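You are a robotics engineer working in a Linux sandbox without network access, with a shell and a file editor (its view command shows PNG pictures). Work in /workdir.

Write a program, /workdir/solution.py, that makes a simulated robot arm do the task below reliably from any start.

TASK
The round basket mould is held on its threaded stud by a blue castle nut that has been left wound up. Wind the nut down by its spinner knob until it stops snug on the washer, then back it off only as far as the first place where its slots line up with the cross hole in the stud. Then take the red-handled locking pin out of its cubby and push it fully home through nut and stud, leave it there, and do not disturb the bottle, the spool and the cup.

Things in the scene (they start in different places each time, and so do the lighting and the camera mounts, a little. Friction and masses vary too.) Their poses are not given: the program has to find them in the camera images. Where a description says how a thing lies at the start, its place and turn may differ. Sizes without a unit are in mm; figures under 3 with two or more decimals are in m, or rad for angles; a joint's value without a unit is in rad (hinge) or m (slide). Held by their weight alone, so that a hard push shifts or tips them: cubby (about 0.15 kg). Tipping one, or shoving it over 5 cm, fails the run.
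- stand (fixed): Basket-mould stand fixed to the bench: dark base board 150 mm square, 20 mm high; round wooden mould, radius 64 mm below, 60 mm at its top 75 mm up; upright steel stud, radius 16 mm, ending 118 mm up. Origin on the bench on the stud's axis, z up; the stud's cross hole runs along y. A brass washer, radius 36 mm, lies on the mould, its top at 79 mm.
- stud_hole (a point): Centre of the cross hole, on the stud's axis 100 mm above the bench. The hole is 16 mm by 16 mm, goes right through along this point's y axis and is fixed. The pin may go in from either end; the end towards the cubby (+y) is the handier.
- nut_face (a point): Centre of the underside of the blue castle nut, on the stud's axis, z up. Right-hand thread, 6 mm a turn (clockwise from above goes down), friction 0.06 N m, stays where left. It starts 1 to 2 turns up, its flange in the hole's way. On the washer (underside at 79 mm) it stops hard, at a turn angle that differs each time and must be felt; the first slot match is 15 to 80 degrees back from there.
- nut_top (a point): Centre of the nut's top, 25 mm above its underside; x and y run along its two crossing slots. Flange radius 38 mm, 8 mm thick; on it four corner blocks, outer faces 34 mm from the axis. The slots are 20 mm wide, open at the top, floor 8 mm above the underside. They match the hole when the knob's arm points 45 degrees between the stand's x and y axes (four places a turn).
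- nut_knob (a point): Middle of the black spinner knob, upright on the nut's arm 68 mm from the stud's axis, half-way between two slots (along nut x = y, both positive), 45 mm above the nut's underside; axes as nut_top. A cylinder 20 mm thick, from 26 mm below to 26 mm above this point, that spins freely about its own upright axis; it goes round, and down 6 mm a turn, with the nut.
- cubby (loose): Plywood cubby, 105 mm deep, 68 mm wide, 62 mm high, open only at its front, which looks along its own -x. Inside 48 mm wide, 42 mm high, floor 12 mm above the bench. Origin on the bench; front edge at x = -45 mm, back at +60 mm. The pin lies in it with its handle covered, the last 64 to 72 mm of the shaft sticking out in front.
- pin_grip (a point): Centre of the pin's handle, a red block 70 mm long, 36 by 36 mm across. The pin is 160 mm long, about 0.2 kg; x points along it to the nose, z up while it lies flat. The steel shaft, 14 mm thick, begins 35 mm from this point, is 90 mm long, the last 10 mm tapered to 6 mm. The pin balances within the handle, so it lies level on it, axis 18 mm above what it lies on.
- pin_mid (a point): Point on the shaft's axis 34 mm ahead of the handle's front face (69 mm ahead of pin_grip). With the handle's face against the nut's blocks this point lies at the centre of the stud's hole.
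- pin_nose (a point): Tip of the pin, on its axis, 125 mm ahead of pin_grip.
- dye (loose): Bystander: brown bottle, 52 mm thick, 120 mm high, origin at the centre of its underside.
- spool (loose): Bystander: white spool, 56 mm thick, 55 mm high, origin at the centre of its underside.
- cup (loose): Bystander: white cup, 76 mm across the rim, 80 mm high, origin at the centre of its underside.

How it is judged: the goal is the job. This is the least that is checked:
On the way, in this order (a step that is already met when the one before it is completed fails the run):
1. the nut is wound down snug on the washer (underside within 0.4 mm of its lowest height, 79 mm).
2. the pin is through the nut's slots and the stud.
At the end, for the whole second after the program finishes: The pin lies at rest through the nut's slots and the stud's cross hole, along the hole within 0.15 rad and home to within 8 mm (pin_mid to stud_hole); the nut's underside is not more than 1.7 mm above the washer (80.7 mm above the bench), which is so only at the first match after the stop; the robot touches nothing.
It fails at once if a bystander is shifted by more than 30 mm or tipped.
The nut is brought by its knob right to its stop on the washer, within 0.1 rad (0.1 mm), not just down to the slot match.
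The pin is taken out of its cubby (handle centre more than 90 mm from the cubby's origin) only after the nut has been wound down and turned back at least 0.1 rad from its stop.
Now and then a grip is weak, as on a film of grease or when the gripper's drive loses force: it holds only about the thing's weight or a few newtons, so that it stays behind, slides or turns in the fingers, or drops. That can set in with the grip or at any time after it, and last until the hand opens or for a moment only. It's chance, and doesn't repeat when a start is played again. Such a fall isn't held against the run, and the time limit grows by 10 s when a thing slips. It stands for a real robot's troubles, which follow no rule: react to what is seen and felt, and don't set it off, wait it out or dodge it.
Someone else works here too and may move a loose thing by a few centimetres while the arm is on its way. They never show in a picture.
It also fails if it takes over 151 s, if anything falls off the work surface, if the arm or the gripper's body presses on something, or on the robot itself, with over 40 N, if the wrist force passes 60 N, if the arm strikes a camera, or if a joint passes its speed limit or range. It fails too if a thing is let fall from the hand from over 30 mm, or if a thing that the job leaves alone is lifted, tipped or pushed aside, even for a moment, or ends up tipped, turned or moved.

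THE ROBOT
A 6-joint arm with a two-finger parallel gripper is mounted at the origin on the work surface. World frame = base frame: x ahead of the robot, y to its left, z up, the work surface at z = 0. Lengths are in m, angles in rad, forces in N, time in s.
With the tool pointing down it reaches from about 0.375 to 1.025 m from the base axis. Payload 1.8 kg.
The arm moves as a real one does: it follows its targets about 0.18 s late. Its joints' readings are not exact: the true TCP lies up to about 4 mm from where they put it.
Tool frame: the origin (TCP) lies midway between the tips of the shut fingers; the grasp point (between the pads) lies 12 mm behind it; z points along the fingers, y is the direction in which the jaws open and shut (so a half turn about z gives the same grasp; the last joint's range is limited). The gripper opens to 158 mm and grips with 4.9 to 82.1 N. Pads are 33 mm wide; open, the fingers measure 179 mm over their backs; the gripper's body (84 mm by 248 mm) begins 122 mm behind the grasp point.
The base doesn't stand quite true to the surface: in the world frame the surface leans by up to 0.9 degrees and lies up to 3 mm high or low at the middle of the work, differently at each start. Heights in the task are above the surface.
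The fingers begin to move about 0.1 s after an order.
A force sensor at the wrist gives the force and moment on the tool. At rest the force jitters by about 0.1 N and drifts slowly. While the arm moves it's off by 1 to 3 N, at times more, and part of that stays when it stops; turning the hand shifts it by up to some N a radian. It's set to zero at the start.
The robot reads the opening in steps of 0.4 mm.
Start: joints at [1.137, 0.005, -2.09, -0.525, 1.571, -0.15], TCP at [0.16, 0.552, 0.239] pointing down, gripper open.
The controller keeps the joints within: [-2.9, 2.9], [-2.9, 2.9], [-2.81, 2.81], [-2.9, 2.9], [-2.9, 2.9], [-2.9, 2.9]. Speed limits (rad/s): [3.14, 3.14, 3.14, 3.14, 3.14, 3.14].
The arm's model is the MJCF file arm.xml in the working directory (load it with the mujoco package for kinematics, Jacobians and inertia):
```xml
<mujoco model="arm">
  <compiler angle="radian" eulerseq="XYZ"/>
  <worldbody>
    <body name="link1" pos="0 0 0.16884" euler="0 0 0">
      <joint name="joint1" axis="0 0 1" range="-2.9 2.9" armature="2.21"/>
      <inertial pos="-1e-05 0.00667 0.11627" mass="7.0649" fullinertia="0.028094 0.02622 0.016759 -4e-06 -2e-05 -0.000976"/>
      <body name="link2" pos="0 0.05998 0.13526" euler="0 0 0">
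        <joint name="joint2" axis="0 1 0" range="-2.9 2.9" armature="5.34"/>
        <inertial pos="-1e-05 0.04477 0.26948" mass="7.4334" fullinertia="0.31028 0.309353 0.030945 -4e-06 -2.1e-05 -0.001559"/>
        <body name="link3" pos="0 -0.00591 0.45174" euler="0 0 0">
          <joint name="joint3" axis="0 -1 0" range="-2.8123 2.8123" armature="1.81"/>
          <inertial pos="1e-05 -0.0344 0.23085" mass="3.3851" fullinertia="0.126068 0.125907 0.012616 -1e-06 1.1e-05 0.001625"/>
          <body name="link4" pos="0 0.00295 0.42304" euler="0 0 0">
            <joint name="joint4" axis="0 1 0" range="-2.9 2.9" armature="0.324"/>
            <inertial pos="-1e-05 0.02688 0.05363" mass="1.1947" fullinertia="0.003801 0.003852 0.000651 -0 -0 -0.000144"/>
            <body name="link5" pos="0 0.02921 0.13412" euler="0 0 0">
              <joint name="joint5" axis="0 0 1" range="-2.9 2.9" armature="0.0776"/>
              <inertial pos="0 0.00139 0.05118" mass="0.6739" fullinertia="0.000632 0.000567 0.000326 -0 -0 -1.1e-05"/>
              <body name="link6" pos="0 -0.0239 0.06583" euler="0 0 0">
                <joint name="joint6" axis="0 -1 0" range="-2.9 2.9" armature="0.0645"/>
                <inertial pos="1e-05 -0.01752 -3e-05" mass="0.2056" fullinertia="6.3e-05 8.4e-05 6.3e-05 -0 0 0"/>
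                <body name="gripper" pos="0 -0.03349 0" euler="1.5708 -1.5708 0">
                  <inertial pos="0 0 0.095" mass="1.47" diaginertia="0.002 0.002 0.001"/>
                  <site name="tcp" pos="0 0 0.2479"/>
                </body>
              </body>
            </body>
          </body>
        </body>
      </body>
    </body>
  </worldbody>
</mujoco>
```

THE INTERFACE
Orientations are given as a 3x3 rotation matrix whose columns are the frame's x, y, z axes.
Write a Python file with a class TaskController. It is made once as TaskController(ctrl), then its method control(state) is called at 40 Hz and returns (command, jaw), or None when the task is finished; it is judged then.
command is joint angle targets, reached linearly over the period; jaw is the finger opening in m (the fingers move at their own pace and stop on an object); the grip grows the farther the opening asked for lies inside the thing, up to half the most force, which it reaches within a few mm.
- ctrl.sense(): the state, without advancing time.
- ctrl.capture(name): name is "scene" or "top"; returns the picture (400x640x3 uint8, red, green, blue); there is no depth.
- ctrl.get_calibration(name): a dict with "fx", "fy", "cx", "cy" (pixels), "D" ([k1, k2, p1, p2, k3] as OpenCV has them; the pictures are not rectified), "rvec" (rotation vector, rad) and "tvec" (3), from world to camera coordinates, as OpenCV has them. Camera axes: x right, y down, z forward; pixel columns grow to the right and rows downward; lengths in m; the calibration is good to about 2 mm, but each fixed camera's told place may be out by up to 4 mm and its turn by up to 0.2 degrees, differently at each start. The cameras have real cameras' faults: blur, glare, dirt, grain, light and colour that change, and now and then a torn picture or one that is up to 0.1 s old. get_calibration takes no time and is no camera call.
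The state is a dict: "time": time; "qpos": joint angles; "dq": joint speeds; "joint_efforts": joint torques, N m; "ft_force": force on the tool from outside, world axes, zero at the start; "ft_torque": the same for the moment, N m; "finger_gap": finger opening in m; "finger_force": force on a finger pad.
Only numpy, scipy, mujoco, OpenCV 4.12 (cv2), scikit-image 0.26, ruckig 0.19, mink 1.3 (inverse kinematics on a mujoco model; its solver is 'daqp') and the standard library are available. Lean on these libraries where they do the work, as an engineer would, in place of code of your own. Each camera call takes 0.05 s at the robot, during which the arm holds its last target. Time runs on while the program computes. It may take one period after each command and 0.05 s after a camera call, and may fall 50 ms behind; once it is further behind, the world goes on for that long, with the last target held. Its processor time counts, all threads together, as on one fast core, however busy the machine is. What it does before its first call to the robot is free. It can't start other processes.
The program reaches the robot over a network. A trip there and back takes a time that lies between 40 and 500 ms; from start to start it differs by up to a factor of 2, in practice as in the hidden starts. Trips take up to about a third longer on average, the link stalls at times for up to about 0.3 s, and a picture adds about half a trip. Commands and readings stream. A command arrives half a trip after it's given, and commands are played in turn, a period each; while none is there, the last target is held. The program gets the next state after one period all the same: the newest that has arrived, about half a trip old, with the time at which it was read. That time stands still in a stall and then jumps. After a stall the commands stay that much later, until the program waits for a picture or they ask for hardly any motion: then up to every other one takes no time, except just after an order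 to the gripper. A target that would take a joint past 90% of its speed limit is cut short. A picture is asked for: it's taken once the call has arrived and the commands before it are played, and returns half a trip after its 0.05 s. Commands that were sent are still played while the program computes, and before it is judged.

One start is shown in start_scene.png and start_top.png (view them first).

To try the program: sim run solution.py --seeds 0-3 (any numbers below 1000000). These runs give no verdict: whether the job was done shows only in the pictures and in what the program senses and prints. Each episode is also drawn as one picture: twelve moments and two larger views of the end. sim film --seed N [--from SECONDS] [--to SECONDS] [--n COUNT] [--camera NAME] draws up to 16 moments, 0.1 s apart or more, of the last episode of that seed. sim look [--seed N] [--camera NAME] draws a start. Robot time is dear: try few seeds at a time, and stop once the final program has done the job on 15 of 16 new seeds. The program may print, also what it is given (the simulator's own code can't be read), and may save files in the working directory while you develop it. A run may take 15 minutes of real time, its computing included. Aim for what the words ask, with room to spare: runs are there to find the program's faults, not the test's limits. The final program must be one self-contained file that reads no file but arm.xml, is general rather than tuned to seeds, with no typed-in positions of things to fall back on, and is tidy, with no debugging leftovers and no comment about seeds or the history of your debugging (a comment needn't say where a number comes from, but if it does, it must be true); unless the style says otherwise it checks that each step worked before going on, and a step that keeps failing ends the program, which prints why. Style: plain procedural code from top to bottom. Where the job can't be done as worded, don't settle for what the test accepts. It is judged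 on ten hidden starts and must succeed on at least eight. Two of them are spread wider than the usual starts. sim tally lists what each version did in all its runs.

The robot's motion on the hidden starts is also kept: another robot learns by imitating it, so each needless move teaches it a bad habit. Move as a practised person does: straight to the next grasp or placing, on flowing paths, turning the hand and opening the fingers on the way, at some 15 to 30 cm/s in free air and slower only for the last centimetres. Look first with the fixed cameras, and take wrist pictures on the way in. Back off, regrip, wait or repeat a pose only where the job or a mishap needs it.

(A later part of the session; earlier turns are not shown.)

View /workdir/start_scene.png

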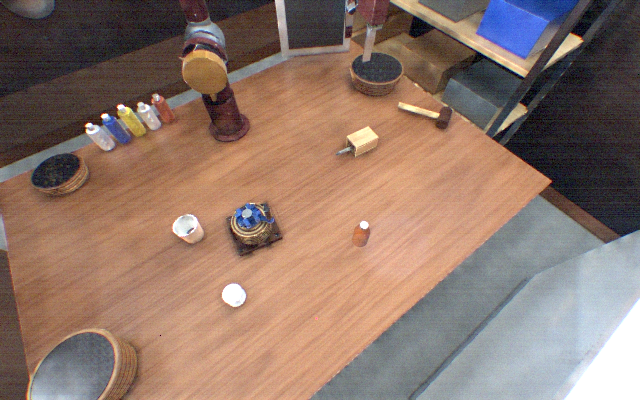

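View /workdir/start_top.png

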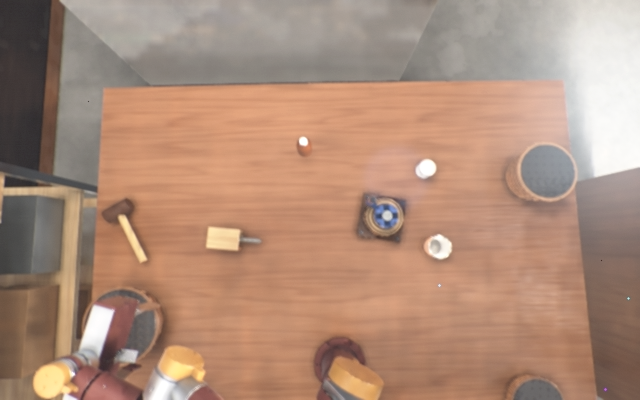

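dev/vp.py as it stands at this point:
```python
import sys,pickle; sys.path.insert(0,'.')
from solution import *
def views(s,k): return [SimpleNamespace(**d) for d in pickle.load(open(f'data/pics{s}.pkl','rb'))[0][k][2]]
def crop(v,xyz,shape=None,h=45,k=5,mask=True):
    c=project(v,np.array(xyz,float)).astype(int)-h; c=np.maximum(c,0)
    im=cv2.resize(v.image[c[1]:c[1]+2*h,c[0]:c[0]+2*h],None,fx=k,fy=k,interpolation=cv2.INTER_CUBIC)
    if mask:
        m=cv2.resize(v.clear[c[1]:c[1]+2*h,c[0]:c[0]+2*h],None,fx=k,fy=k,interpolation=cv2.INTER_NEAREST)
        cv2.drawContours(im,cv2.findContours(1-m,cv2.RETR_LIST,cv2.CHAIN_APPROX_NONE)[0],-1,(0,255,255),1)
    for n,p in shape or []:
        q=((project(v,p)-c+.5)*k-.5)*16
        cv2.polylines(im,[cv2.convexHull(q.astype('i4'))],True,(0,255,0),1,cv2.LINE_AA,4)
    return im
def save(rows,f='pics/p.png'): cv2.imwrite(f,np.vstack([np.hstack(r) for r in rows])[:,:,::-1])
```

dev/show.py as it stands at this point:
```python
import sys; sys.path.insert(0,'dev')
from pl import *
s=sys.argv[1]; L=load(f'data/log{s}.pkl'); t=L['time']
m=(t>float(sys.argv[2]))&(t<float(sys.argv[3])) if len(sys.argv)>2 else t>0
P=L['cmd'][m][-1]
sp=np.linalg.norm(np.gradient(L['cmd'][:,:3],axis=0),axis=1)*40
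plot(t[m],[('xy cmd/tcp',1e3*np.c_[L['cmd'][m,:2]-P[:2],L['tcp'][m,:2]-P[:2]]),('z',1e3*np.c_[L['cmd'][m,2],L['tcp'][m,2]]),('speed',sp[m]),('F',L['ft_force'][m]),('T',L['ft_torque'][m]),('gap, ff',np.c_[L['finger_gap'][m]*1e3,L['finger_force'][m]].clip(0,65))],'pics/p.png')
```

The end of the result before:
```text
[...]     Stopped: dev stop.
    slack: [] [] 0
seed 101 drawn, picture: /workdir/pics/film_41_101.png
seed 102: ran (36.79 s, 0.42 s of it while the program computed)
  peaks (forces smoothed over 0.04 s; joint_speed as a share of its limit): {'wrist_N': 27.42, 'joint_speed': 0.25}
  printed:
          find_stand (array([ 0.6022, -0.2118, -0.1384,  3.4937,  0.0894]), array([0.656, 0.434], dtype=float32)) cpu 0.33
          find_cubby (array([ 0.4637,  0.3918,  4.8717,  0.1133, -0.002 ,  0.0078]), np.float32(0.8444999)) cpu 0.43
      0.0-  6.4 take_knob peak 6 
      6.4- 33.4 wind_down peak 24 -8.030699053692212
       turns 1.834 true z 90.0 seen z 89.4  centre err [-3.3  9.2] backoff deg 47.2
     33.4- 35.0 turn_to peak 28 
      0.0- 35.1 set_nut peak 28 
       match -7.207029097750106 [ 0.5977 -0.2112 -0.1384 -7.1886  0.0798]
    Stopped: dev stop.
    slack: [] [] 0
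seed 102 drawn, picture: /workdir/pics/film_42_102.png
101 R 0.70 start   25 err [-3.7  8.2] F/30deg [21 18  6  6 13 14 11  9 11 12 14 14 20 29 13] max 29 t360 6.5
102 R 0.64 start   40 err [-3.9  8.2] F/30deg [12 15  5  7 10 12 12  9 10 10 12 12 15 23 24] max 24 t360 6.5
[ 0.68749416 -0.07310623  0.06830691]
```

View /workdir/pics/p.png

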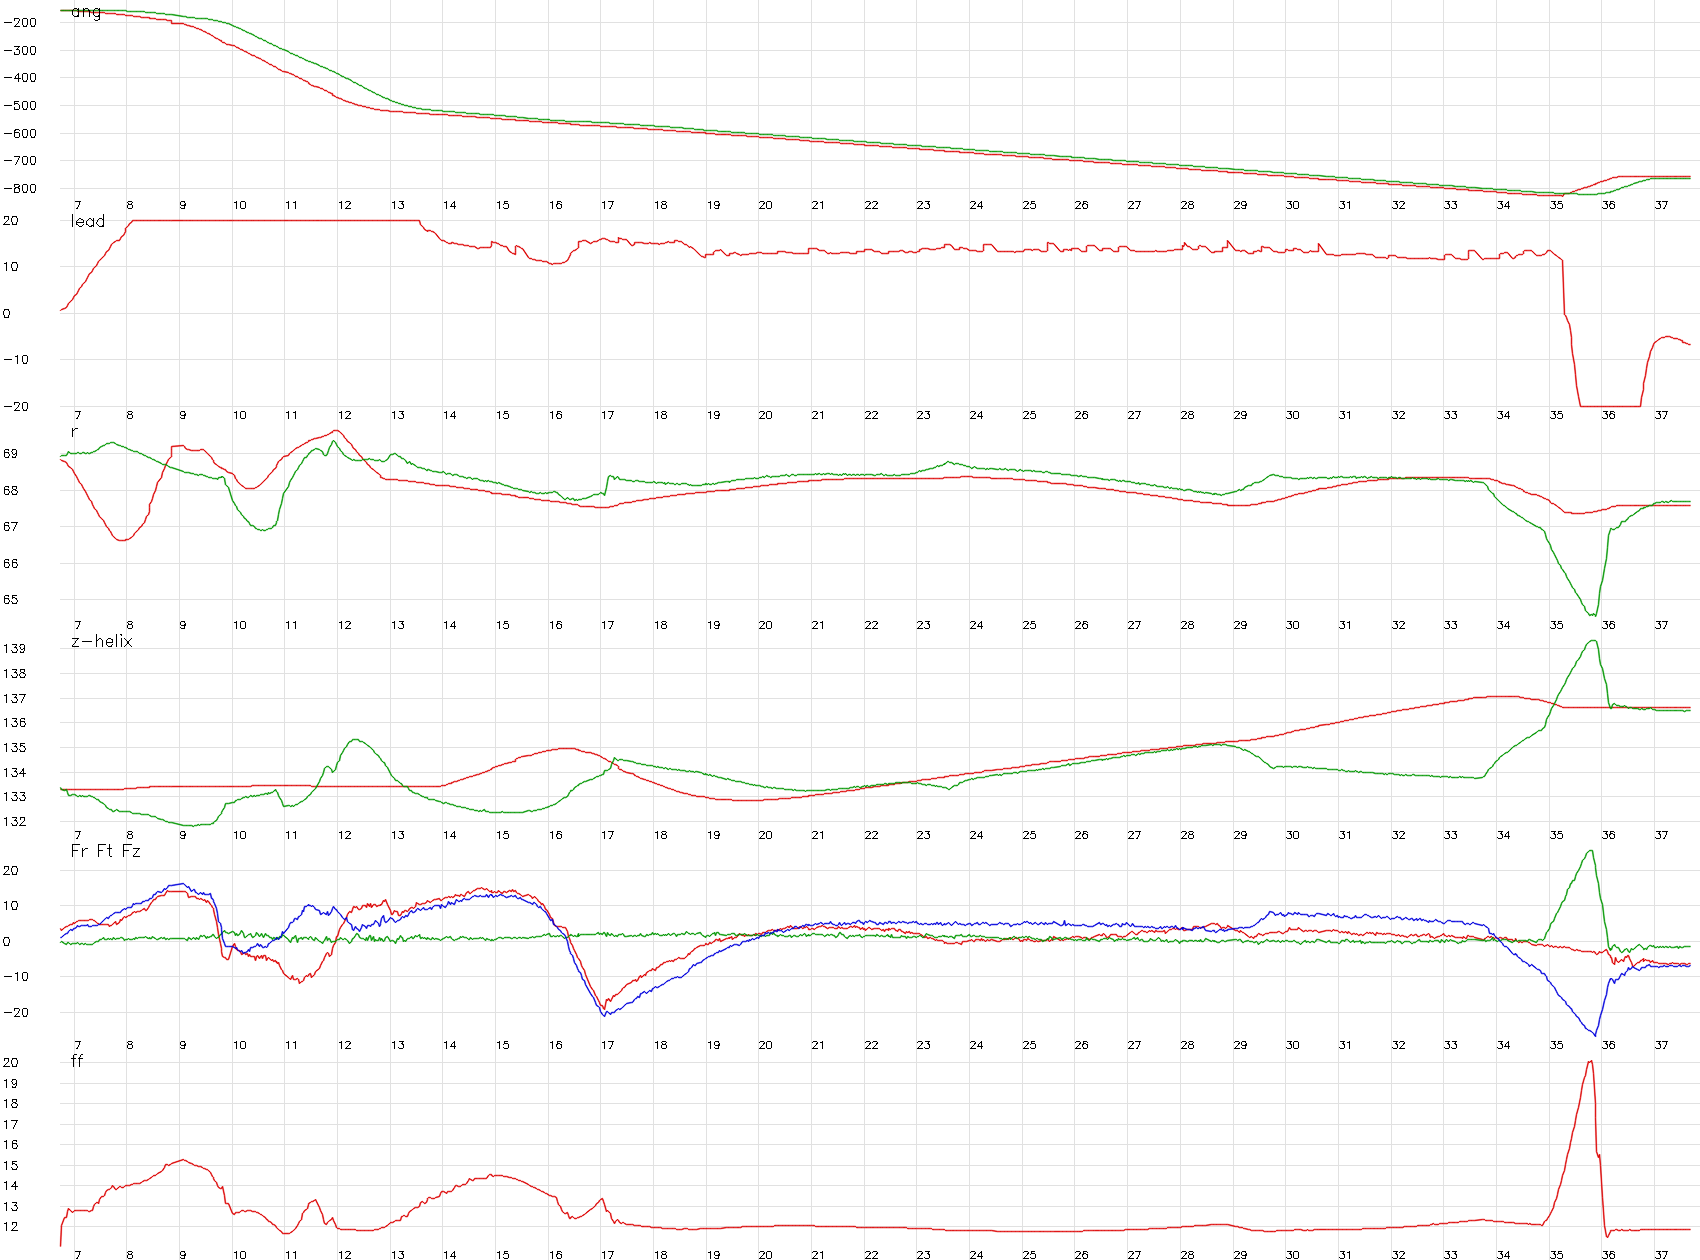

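```bash
cd /workdir && python - <<'E'
import pickle,numpy as np
for s in (0,1,2,3,4,5,6,7,8,9,11,101,102):
    E=pickle.load(open(f'data/pics{s}.pkl','rb'))[1]
    z=[e for e in E if e[0]=='z']; st=[e for e in E if e[0]=='find_stand'][0][2]
    import sys; sys.path.insert(0,'dev')
    from vp import *
    p=find_stand(views(s,0))[0]
    print(s,z and round(z[0][1],1),round(p[4]*1e3,1),z and round(p[4]*1e3-z[0][1],1))
E
```

```text
0 88.3 88.7 0.4
1 88.3 85.9 -2.4
2 87.3 87.5 0.3
3 89.0 89.8 0.8
4 89.5 90.8 1.3
5 86.4 87.3 0.9
6 88.8 88.0 -0.8
7 89.3 87.1 -2.1
8 86.6 84.6 -2.0
9 86.3 85.5 -0.8
11 89.8 89.0 -0.8
101 89.9 90.2 0.3
102 90.0 89.4 -0.6
```

```bash
cd /workdir && awk 'length>120' solution.py; sim run solution.py --seeds 104-107; sim tally | tail -1
```

```text
seed 104: ran (51.68 s, 0.95 s of it while the program computed)
  peaks (forces smoothed over 0.04 s; joint_speed as a share of its limit): {'wrist_N': 33.68, 'joint_speed': 0.29}
  printed:
    Done: the nut is set and the pin is home.
seed 105: ran (57.53 s, 0.97 s of it while the program computed)
  peaks (forces smoothed over 0.04 s; joint_speed as a share of its limit): {'wrist_N': 29.29, 'joint_speed': 0.24}
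  printed:
    Done: the nut is set and the pin is home.
seed 106: ran (55.7 s, 0.88 s of it while the program computed)
  peaks (forces smoothed over 0.04 s; joint_speed as a share of its limit): {'wrist_N': 32.76, 'joint_speed': 0.24}
  printed:
    Done: the nut is set and the pin is home.
seed 107: ran (50.61 s, 0.81 s of it while the program computed)
  peaks (forces smoothed over 0.04 s; joint_speed as a share of its limit): {'wrist_N': 27.34, 'joint_speed': 0.34}
  printed:
    Done: the nut is set and the pin is home.
seed 104 drawn, picture: /workdir/pics/film_46_104.png
seed 105 drawn, picture: /workdir/pics/film_46_105.png
seed 106 drawn, picture: /workdir/pics/film_46_106.png
seed 107 drawn, picture: /workdir/pics/film_46_107.png
4 run
version 23, solution.py as it stands: 4 runs, on seeds 104-107; peak wrist force 34 N, highest fall 2 mm, largest shift of a thing to be left alone 4 mm
```

```bash
cd /workdir && cat > dev/ends.py <<'E'
import sys,glob,cv2,numpy as np
ims=[]
for s in sys.argv[1:]:
    f=max(glob.glob(f'pics/film_*_{s}.png'),key=lambda f:int(f.split('_')[1])); im=cv2.imread(f)[675:]; row=[]
    for v in (im[:,:600],im[:,600:]):
        w=v.astype(float); b=cv2.GaussianBlur(np.maximum(w[...,0]-w[...,2],0),(0,0),8); b[:130]=0; b[:,:150]=0; b[:,480:]=0
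        y,x=np.unravel_index(b.argmax(),b.shape); c=cv2.resize(cv2.getRectSubPix(v,(120,120),(int(x),int(y))),None,fx=3.75,fy=3.75,interpolation=cv2.INTER_CUBIC); row.append(c)
    cv2.putText(row[0],s,(5,25),0,.9,(0,255,255),2); ims.append(np.hstack(row))
ims+=[ims[0]*0]*(len(ims)%2)
cv2.imwrite('pics/p.png',np.vstack([np.hstack(ims[i:i+2]) for i in range(0,len(ims),2)]))
E
python dev/ends.py 104 105 106 107
```

View /workdir/pics/p.png

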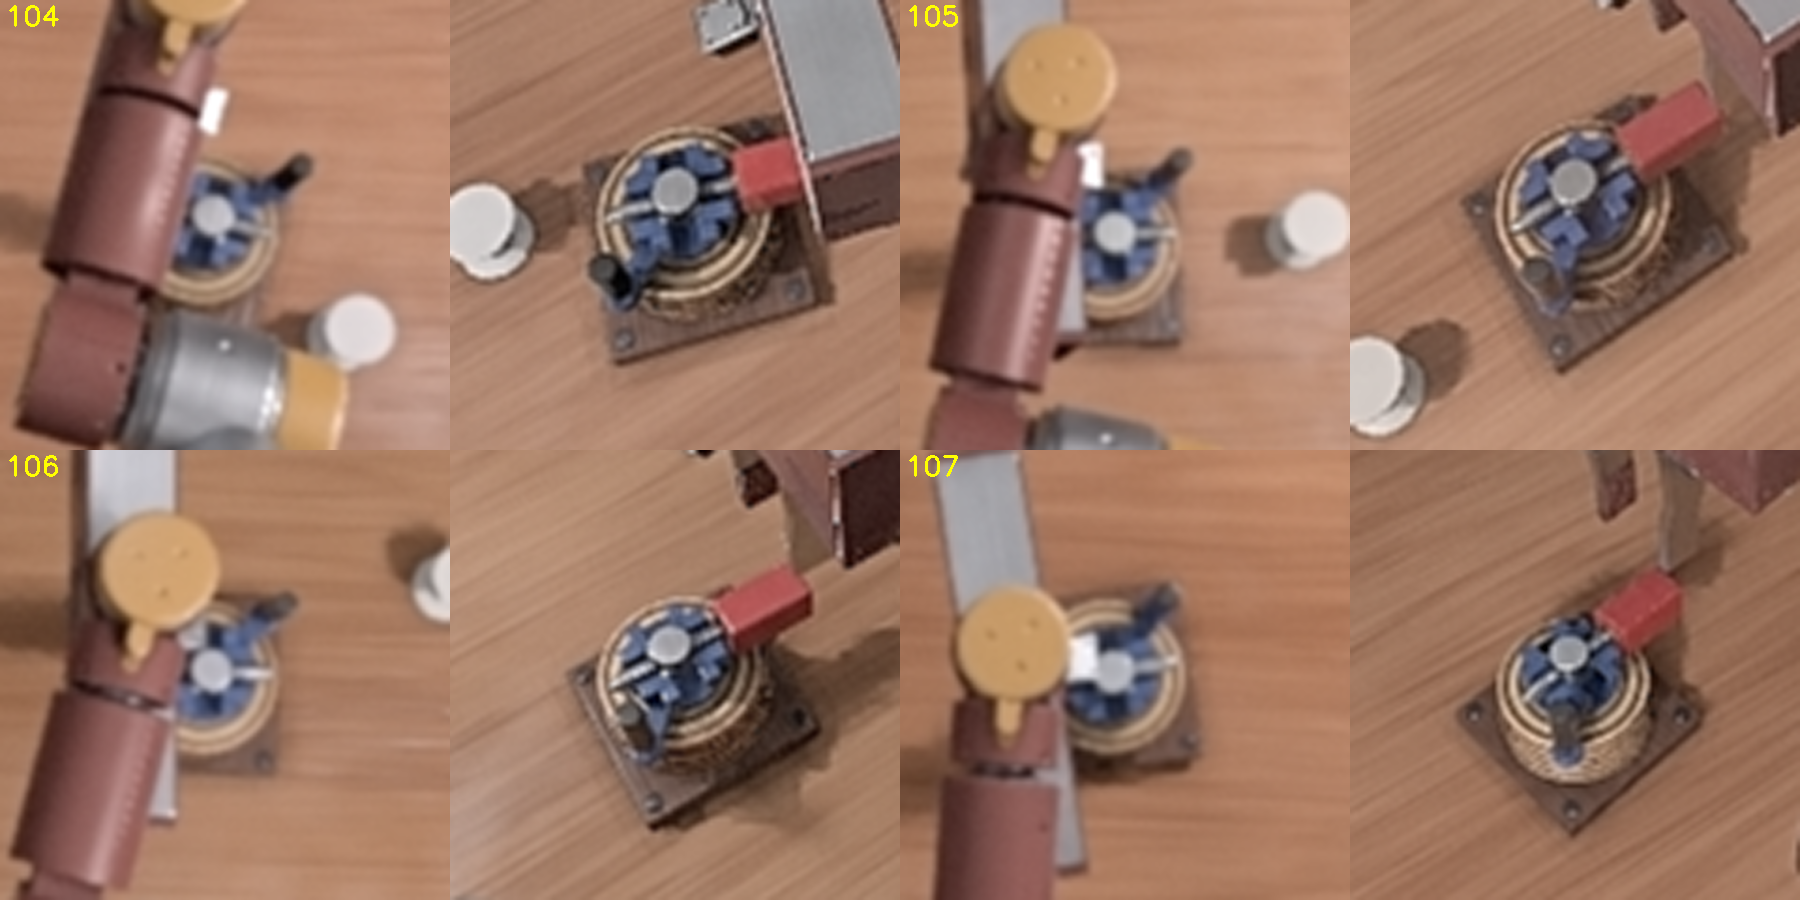

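```bash
cd /workdir && sim run solution.py --seeds 108-111 | grep -v drawn; sim tally | tail -1; python dev/ends.py 108 109 110 111
```

View /workdir/pics/p.png

```text
seed 108: ran (55.26 s, 0.79 s of it while the program computed)
  peaks (forces smoothed over 0.04 s; joint_speed as a share of its limit): {'wrist_N': 31.96, 'joint_speed': 0.42}
  printed:
    Done: the nut is set and the pin is home.
seed 109: ran (52.36 s, 0.78 s of it while the program computed)
  peaks (forces smoothed over 0.04 s; joint_speed as a share of its limit): {'wrist_N': 33.16, 'joint_speed': 0.23}
  printed:
    Done: the nut is set and the pin is home.
seed 110: ran (41.85 s, 0.76 s of it while the program computed)
  peaks (forces smoothed over 0.04 s; joint_speed as a share of its limit): {'wrist_N': 31.23, 'joint_speed': 0.26}
  printed:
    Done: the nut is set and the pin is home.
seed 111: ran (44.62 s, 0.75 s of it while the program computed)
  peaks (forces smoothed over 0.04 s; joint_speed as a share of its limit): {'wrist_N': 24.6, 'joint_speed': 0.28}
  printed:
    Done: the nut is set and the pin is home.
4 run
version 23, solution.py as it stands: 8 runs, on seeds 104-111; peak wrist force 34 N, highest fall 3 mm, largest shift of a thing to be left alone 4 mm
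```

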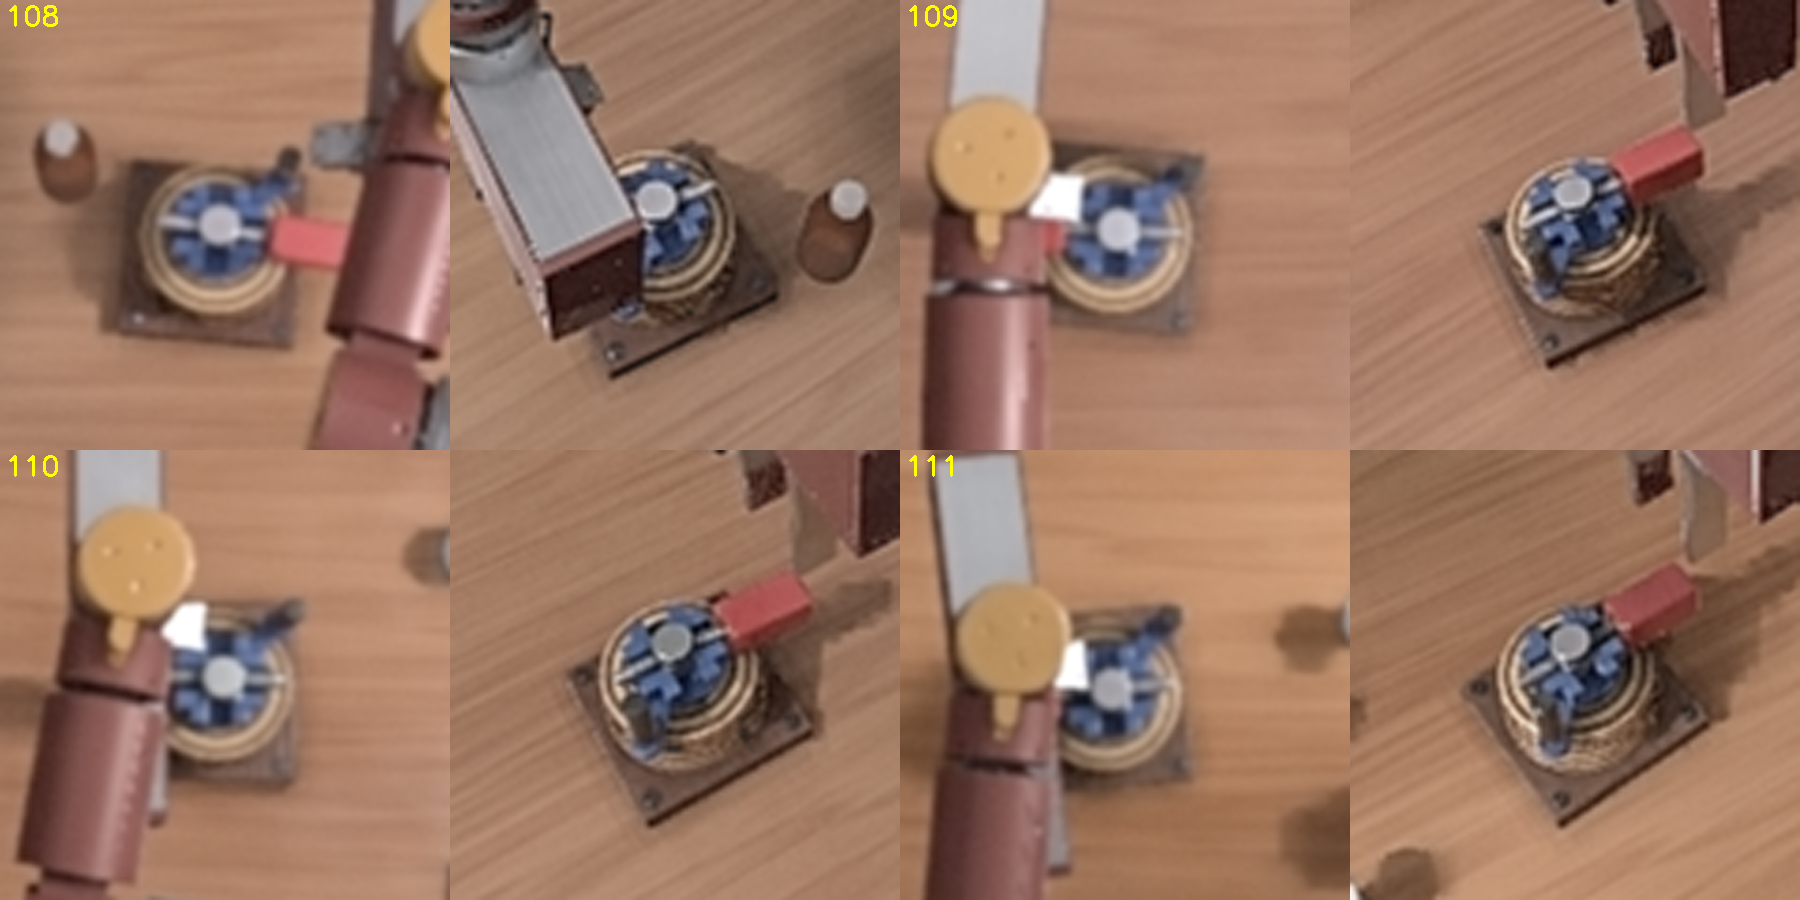

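```bash
cd /workdir && sim run solution.py --seeds 112-115 | grep -v drawn; sim tally | tail -1; python dev/ends.py 112 113 114 115
```

View /workdir/pics/p.png

```text
seed 112: ran (46.94 s, 0.78 s of it while the program computed)
  peaks (forces smoothed over 0.04 s; joint_speed as a share of its limit): {'wrist_N': 40.32, 'joint_speed': 0.22}
  printed:
    Done: the nut is set and the pin is home.
seed 113: ran (49.36 s, 0.68 s of it while the program computed)
  peaks (forces smoothed over 0.04 s; joint_speed as a share of its limit): {'wrist_N': 36.53, 'joint_speed': 0.31}
  printed:
    Done: the nut is set and the pin is home.
seed 114: ran (58.69 s, 0.76 s of it while the program computed)
  peaks (forces smoothed over 0.04 s; joint_speed as a share of its limit): {'wrist_N': 27.53, 'joint_speed': 0.29}
  printed:
    Done: the nut is set and the pin is home.
seed 115: ran (48.56 s, 0.74 s of it while the program computed)
  peaks (forces smoothed over 0.04 s; joint_speed as a share of its limit): {'wrist_N': 30.72, 'joint_speed': 0.26}
  printed:
    Done: the nut is set and the pin is home.
4 run
version 23, solution.py as it stands: 12 runs, on seeds 104-115; peak wrist force 40 N, highest fall 3 mm, largest shift of a thing to be left alone 4 mm
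```

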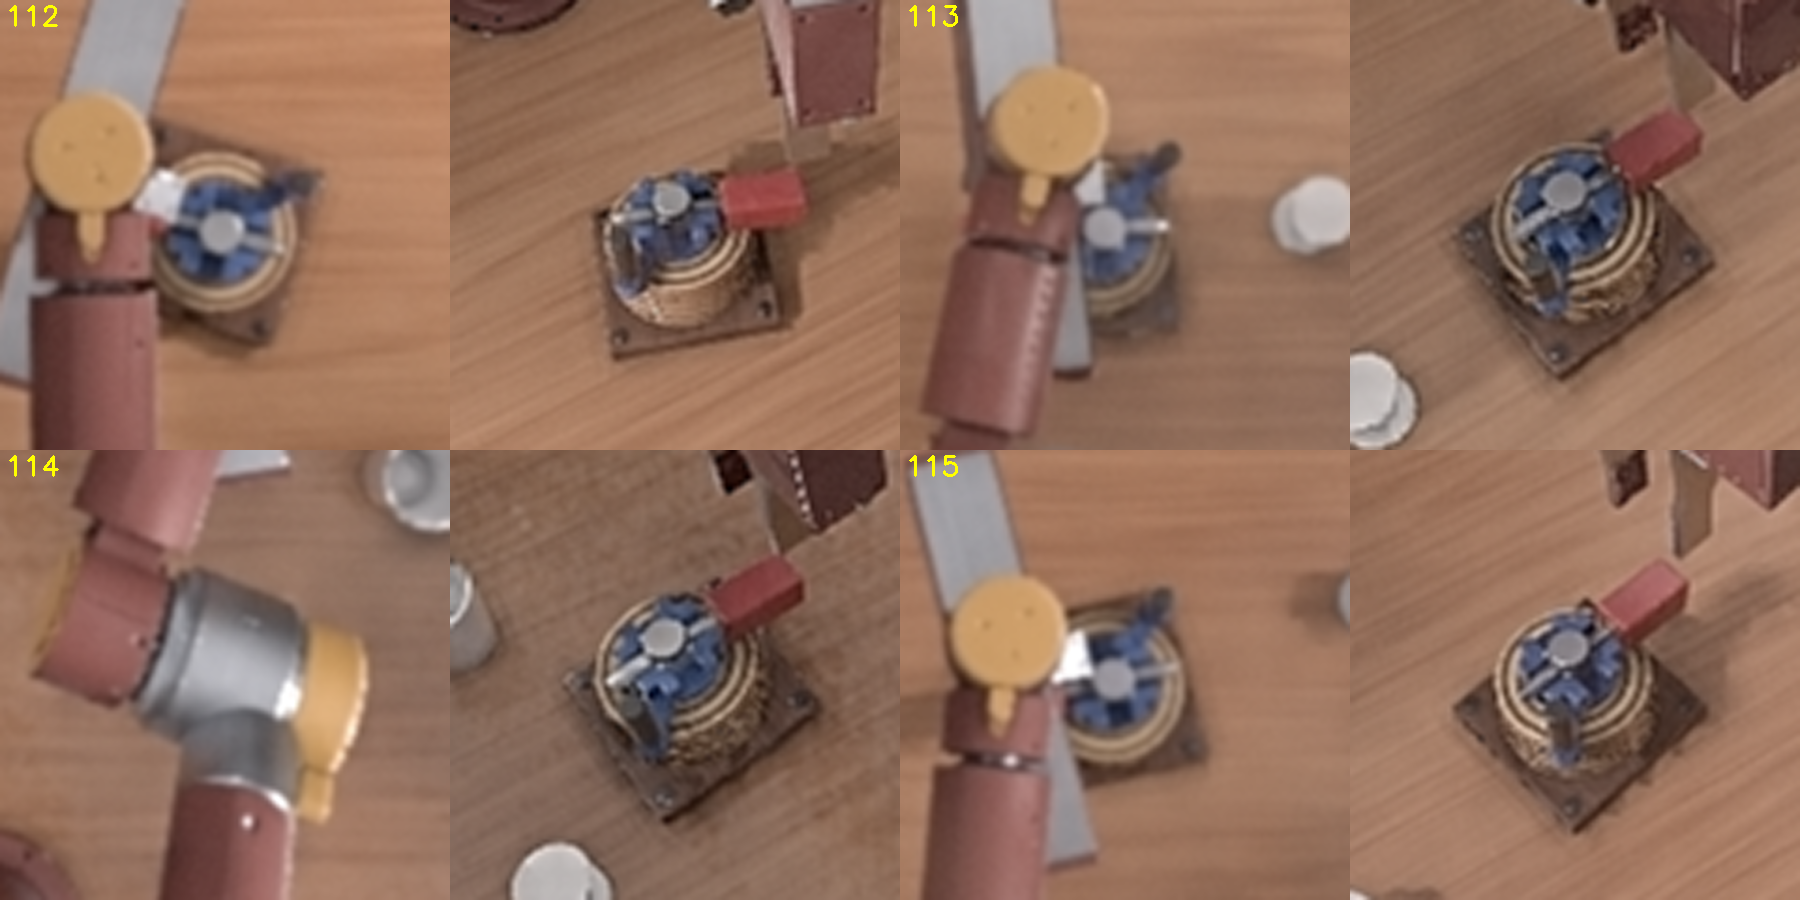

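```bash
cd /workdir && sim run solution.py --seeds 116-119 | grep -v drawn; sim tally | tail -1; python dev/ends.py 116 117 118 119
```

View /workdir/pics/p.png

```text
seed 116: ran (62.33 s, 1.52 s of it while the program computed)
  peaks (forces smoothed over 0.04 s; joint_speed as a share of its limit): {'wrist_N': 30.84, 'joint_speed': 0.31}
  printed:
    With the pin: the fingers missed the handle; trying again.
    Done: the nut is set and the pin is home.
seed 117: ran (43.71 s, 0.77 s of it while the program computed)
  peaks (forces smoothed over 0.04 s; joint_speed as a share of its limit): {'wrist_N': 31.74, 'joint_speed': 0.3}
  printed:
    Done: the nut is set and the pin is home.
seed 118: ran (47.63 s, 0.71 s of it while the program computed)
  peaks (forces smoothed over 0.04 s; joint_speed as a share of its limit): {'wrist_N': 35.71, 'joint_speed': 0.32}
  printed:
    Done: the nut is set and the pin is home.
seed 119: ran (57.88 s, 0.77 s of it while the program computed)
  peaks (forces smoothed over 0.04 s; joint_speed as a share of its limit): {'wrist_N': 36.01, 'joint_speed': 0.27}
  printed:
    Done: the nut is set and the pin is home.
4 run
version 23, solution.py as it stands: 16 runs, on seeds 104-119; peak wrist force 40 N, highest fall 5 mm, largest shift of a thing to be left alone 4 mm
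```

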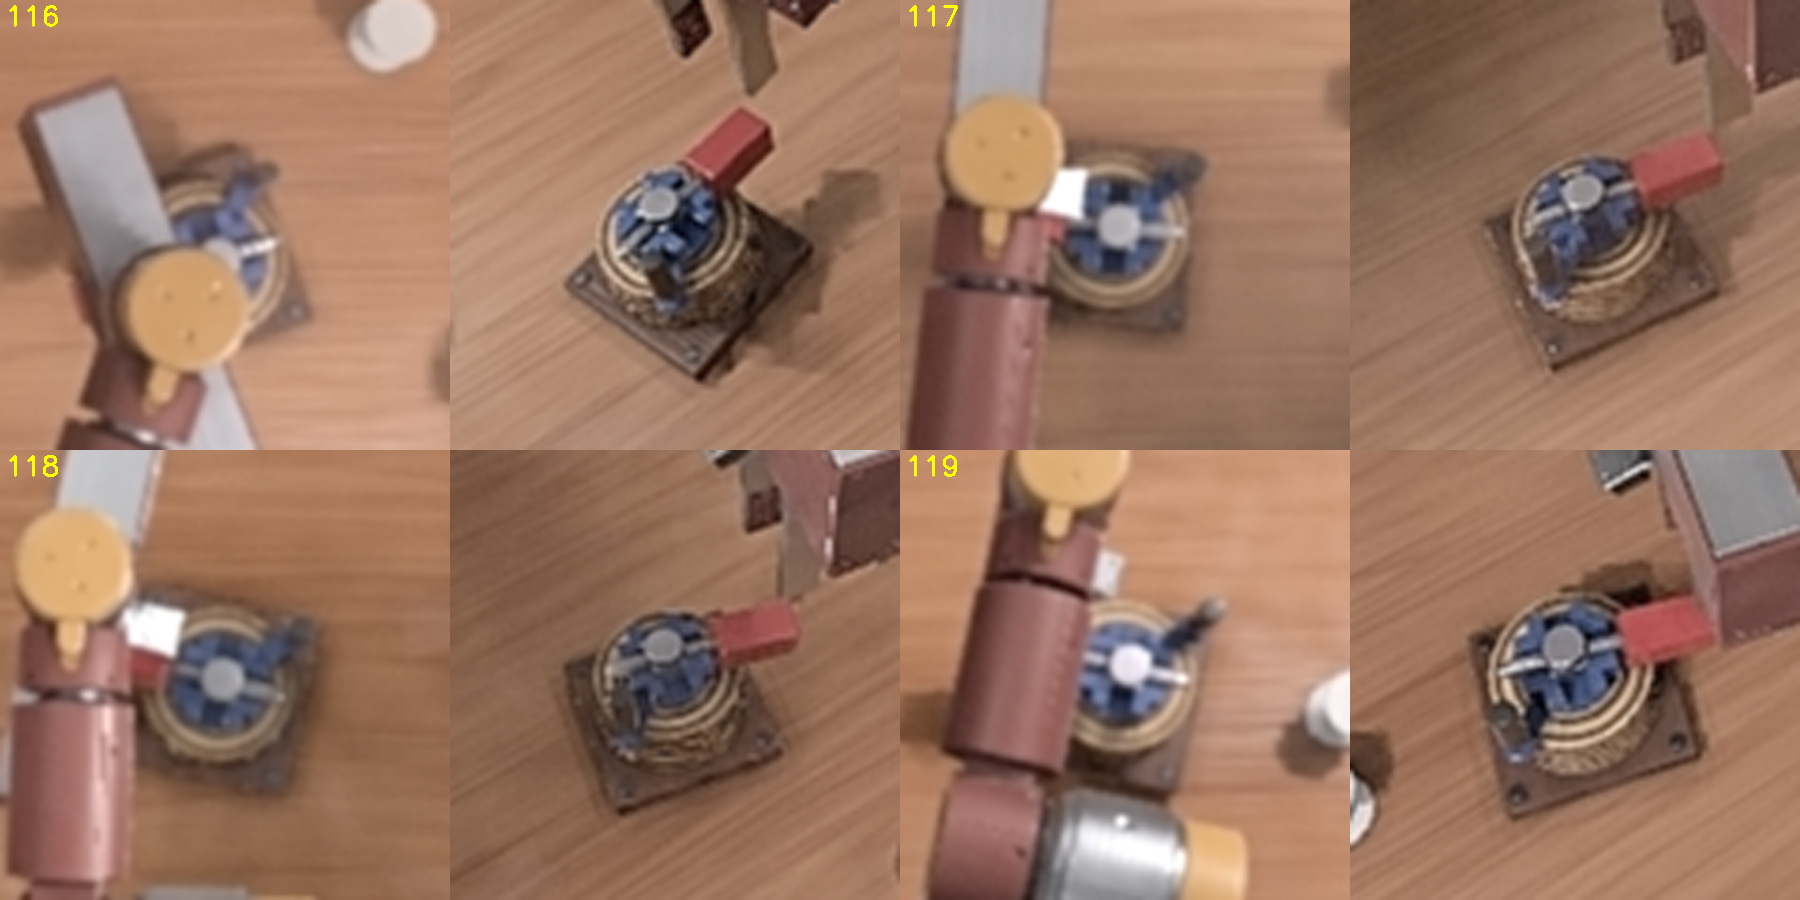

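```bash
cd /workdir && sim film --seed 116 --from 26 --to 48 --n 16 --camera scene; grep -n -i "seed\|debug\|open(\|pickle" solution.py; python -m py_compile solution.py && wc -l solution.py; ls -t pics | head -1 | xargs -I{} cp pics/{} pics/p2.png
```

View /workdir/pics/p2.png

```text
picture: /workdir/pics/part_2_116.png
792:        yield from reopen(arm, width + 0.016)
801:def reopen(arm, opening):
947:            yield from reopen(arm, 0.052)
1076:        yield from reopen(arm, 0.052)
1288 solution.py
```

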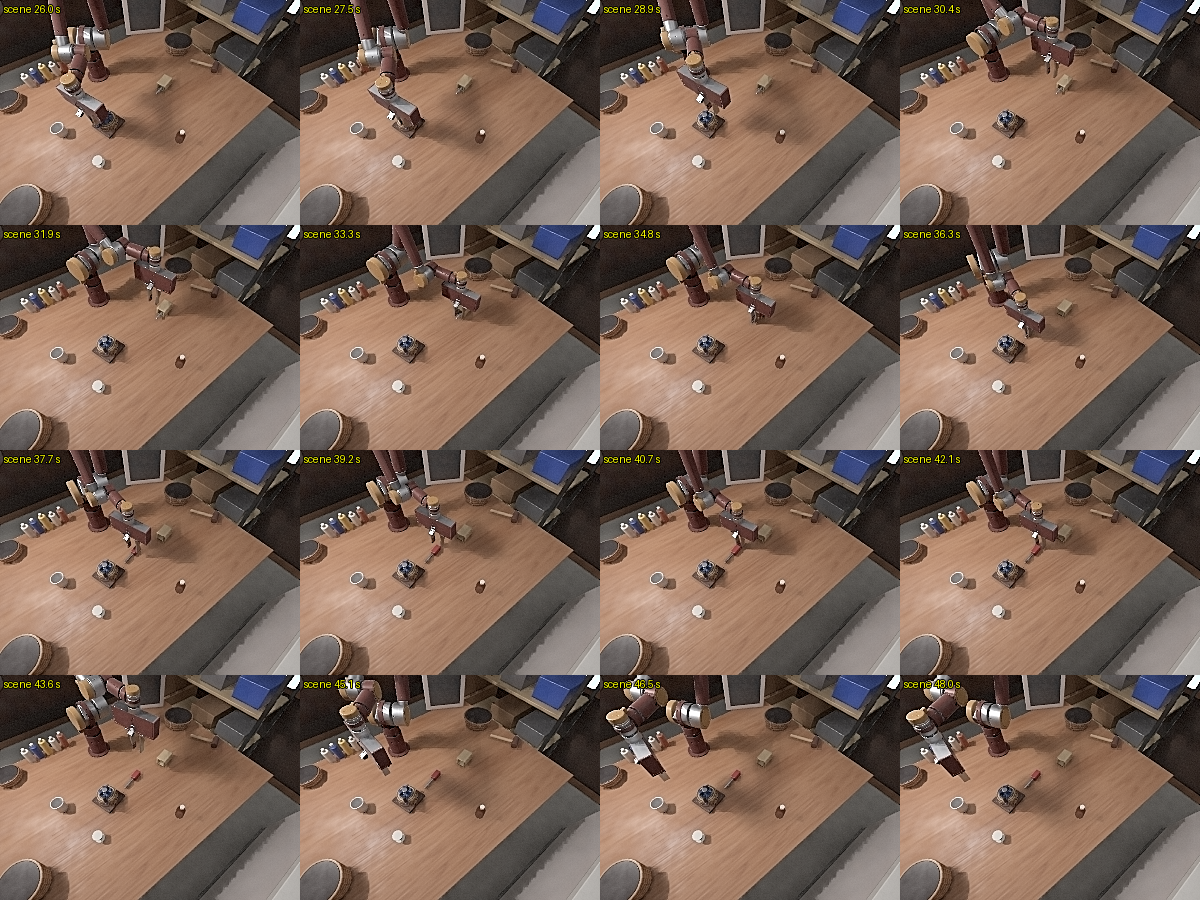

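```bash
cd /workdir && sim film --seed 116 --from 36.6 --to 42.6 --n 16 --camera scene >/dev/null; python - <<'E'
import cv2,glob,os,numpy as np
im=cv2.imread(max(glob.glob('pics/part_*_116.png'),key=os.path.getmtime))
T=[cv2.resize(im[r*225+60:r*225+130,c*300+100:c*300+180],None,fx=5,fy=5,interpolation=cv2.INTER_CUBIC) for r in range(4) for c in range(4)]
cv2.imwrite('pics/p2.png',np.vstack([np.hstack(T[i:i+4]) for i in range(0,16,4)]))
E
```

View /workdir/pics/p2.png

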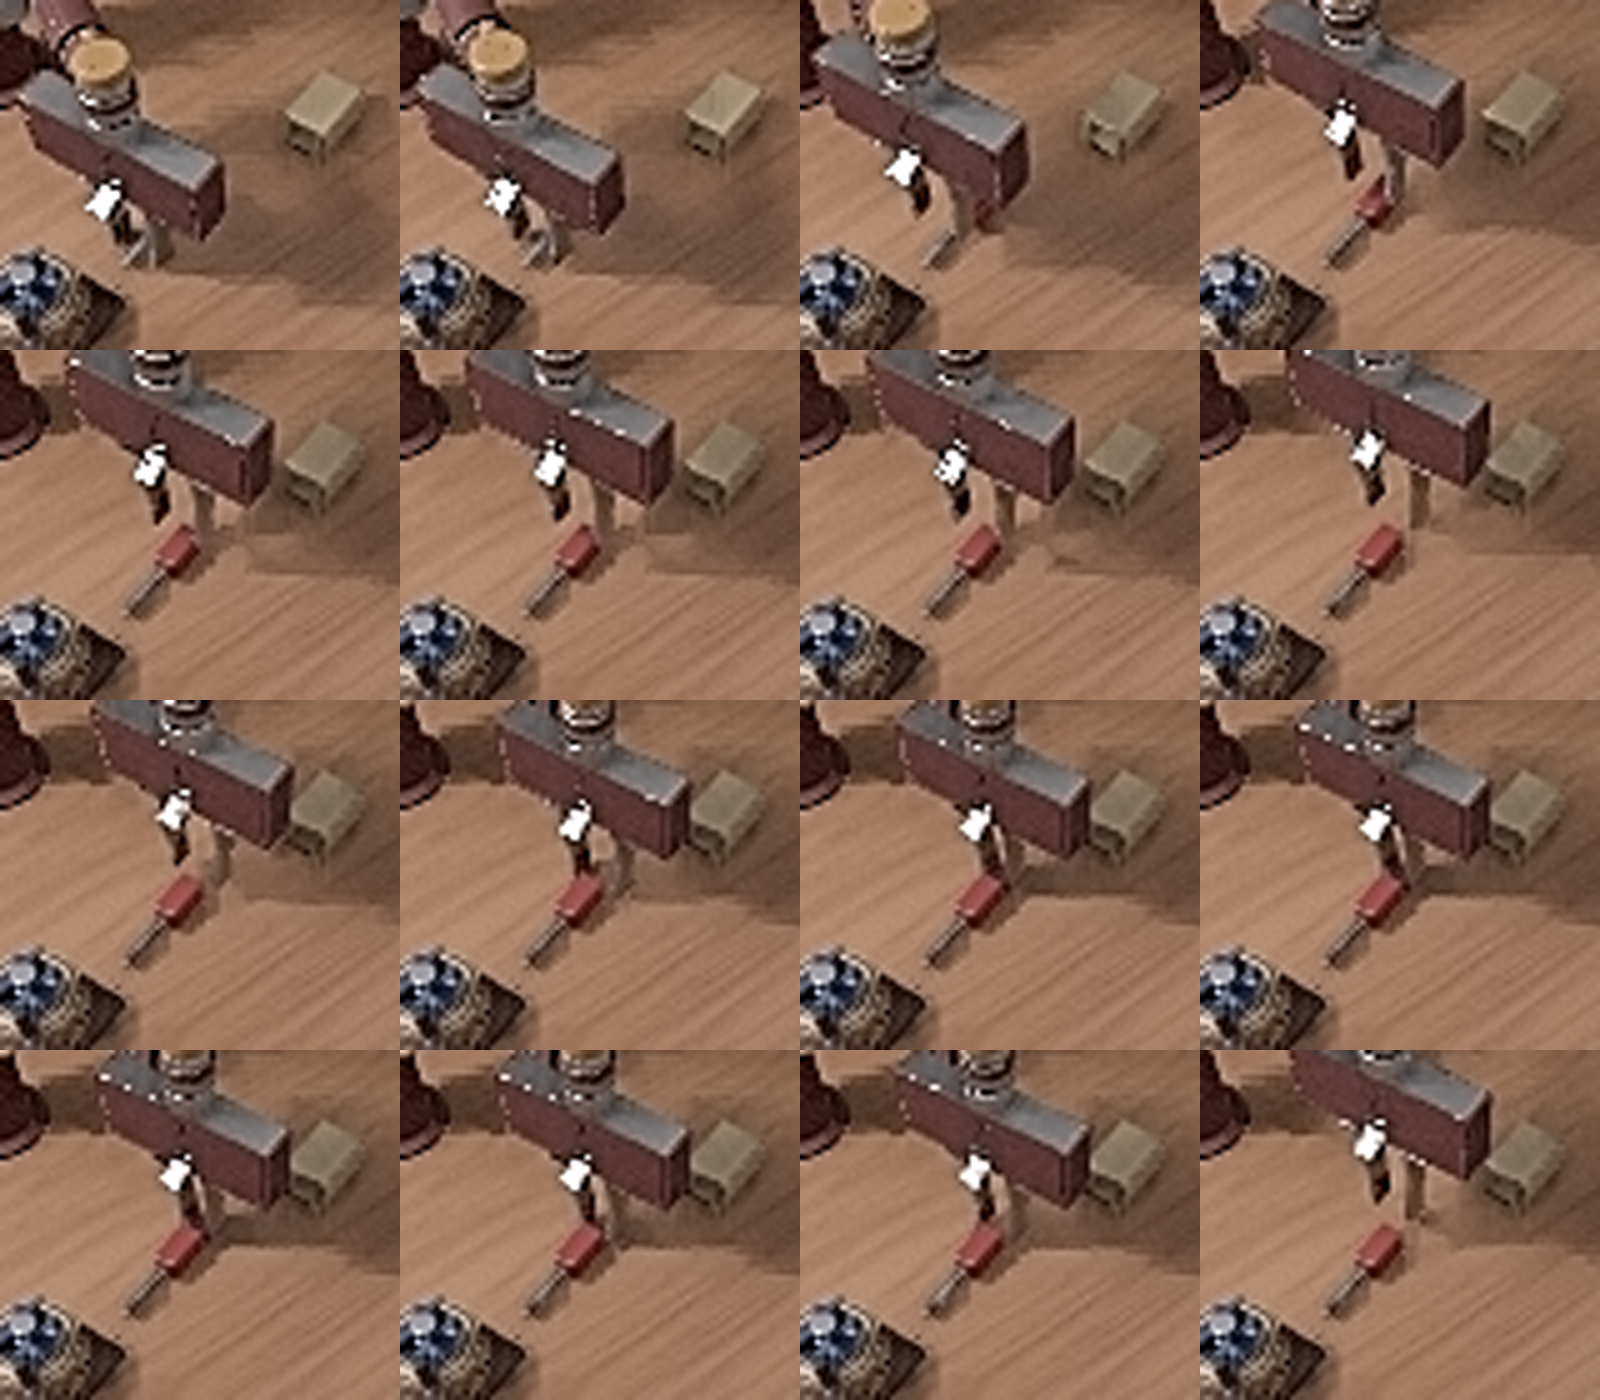

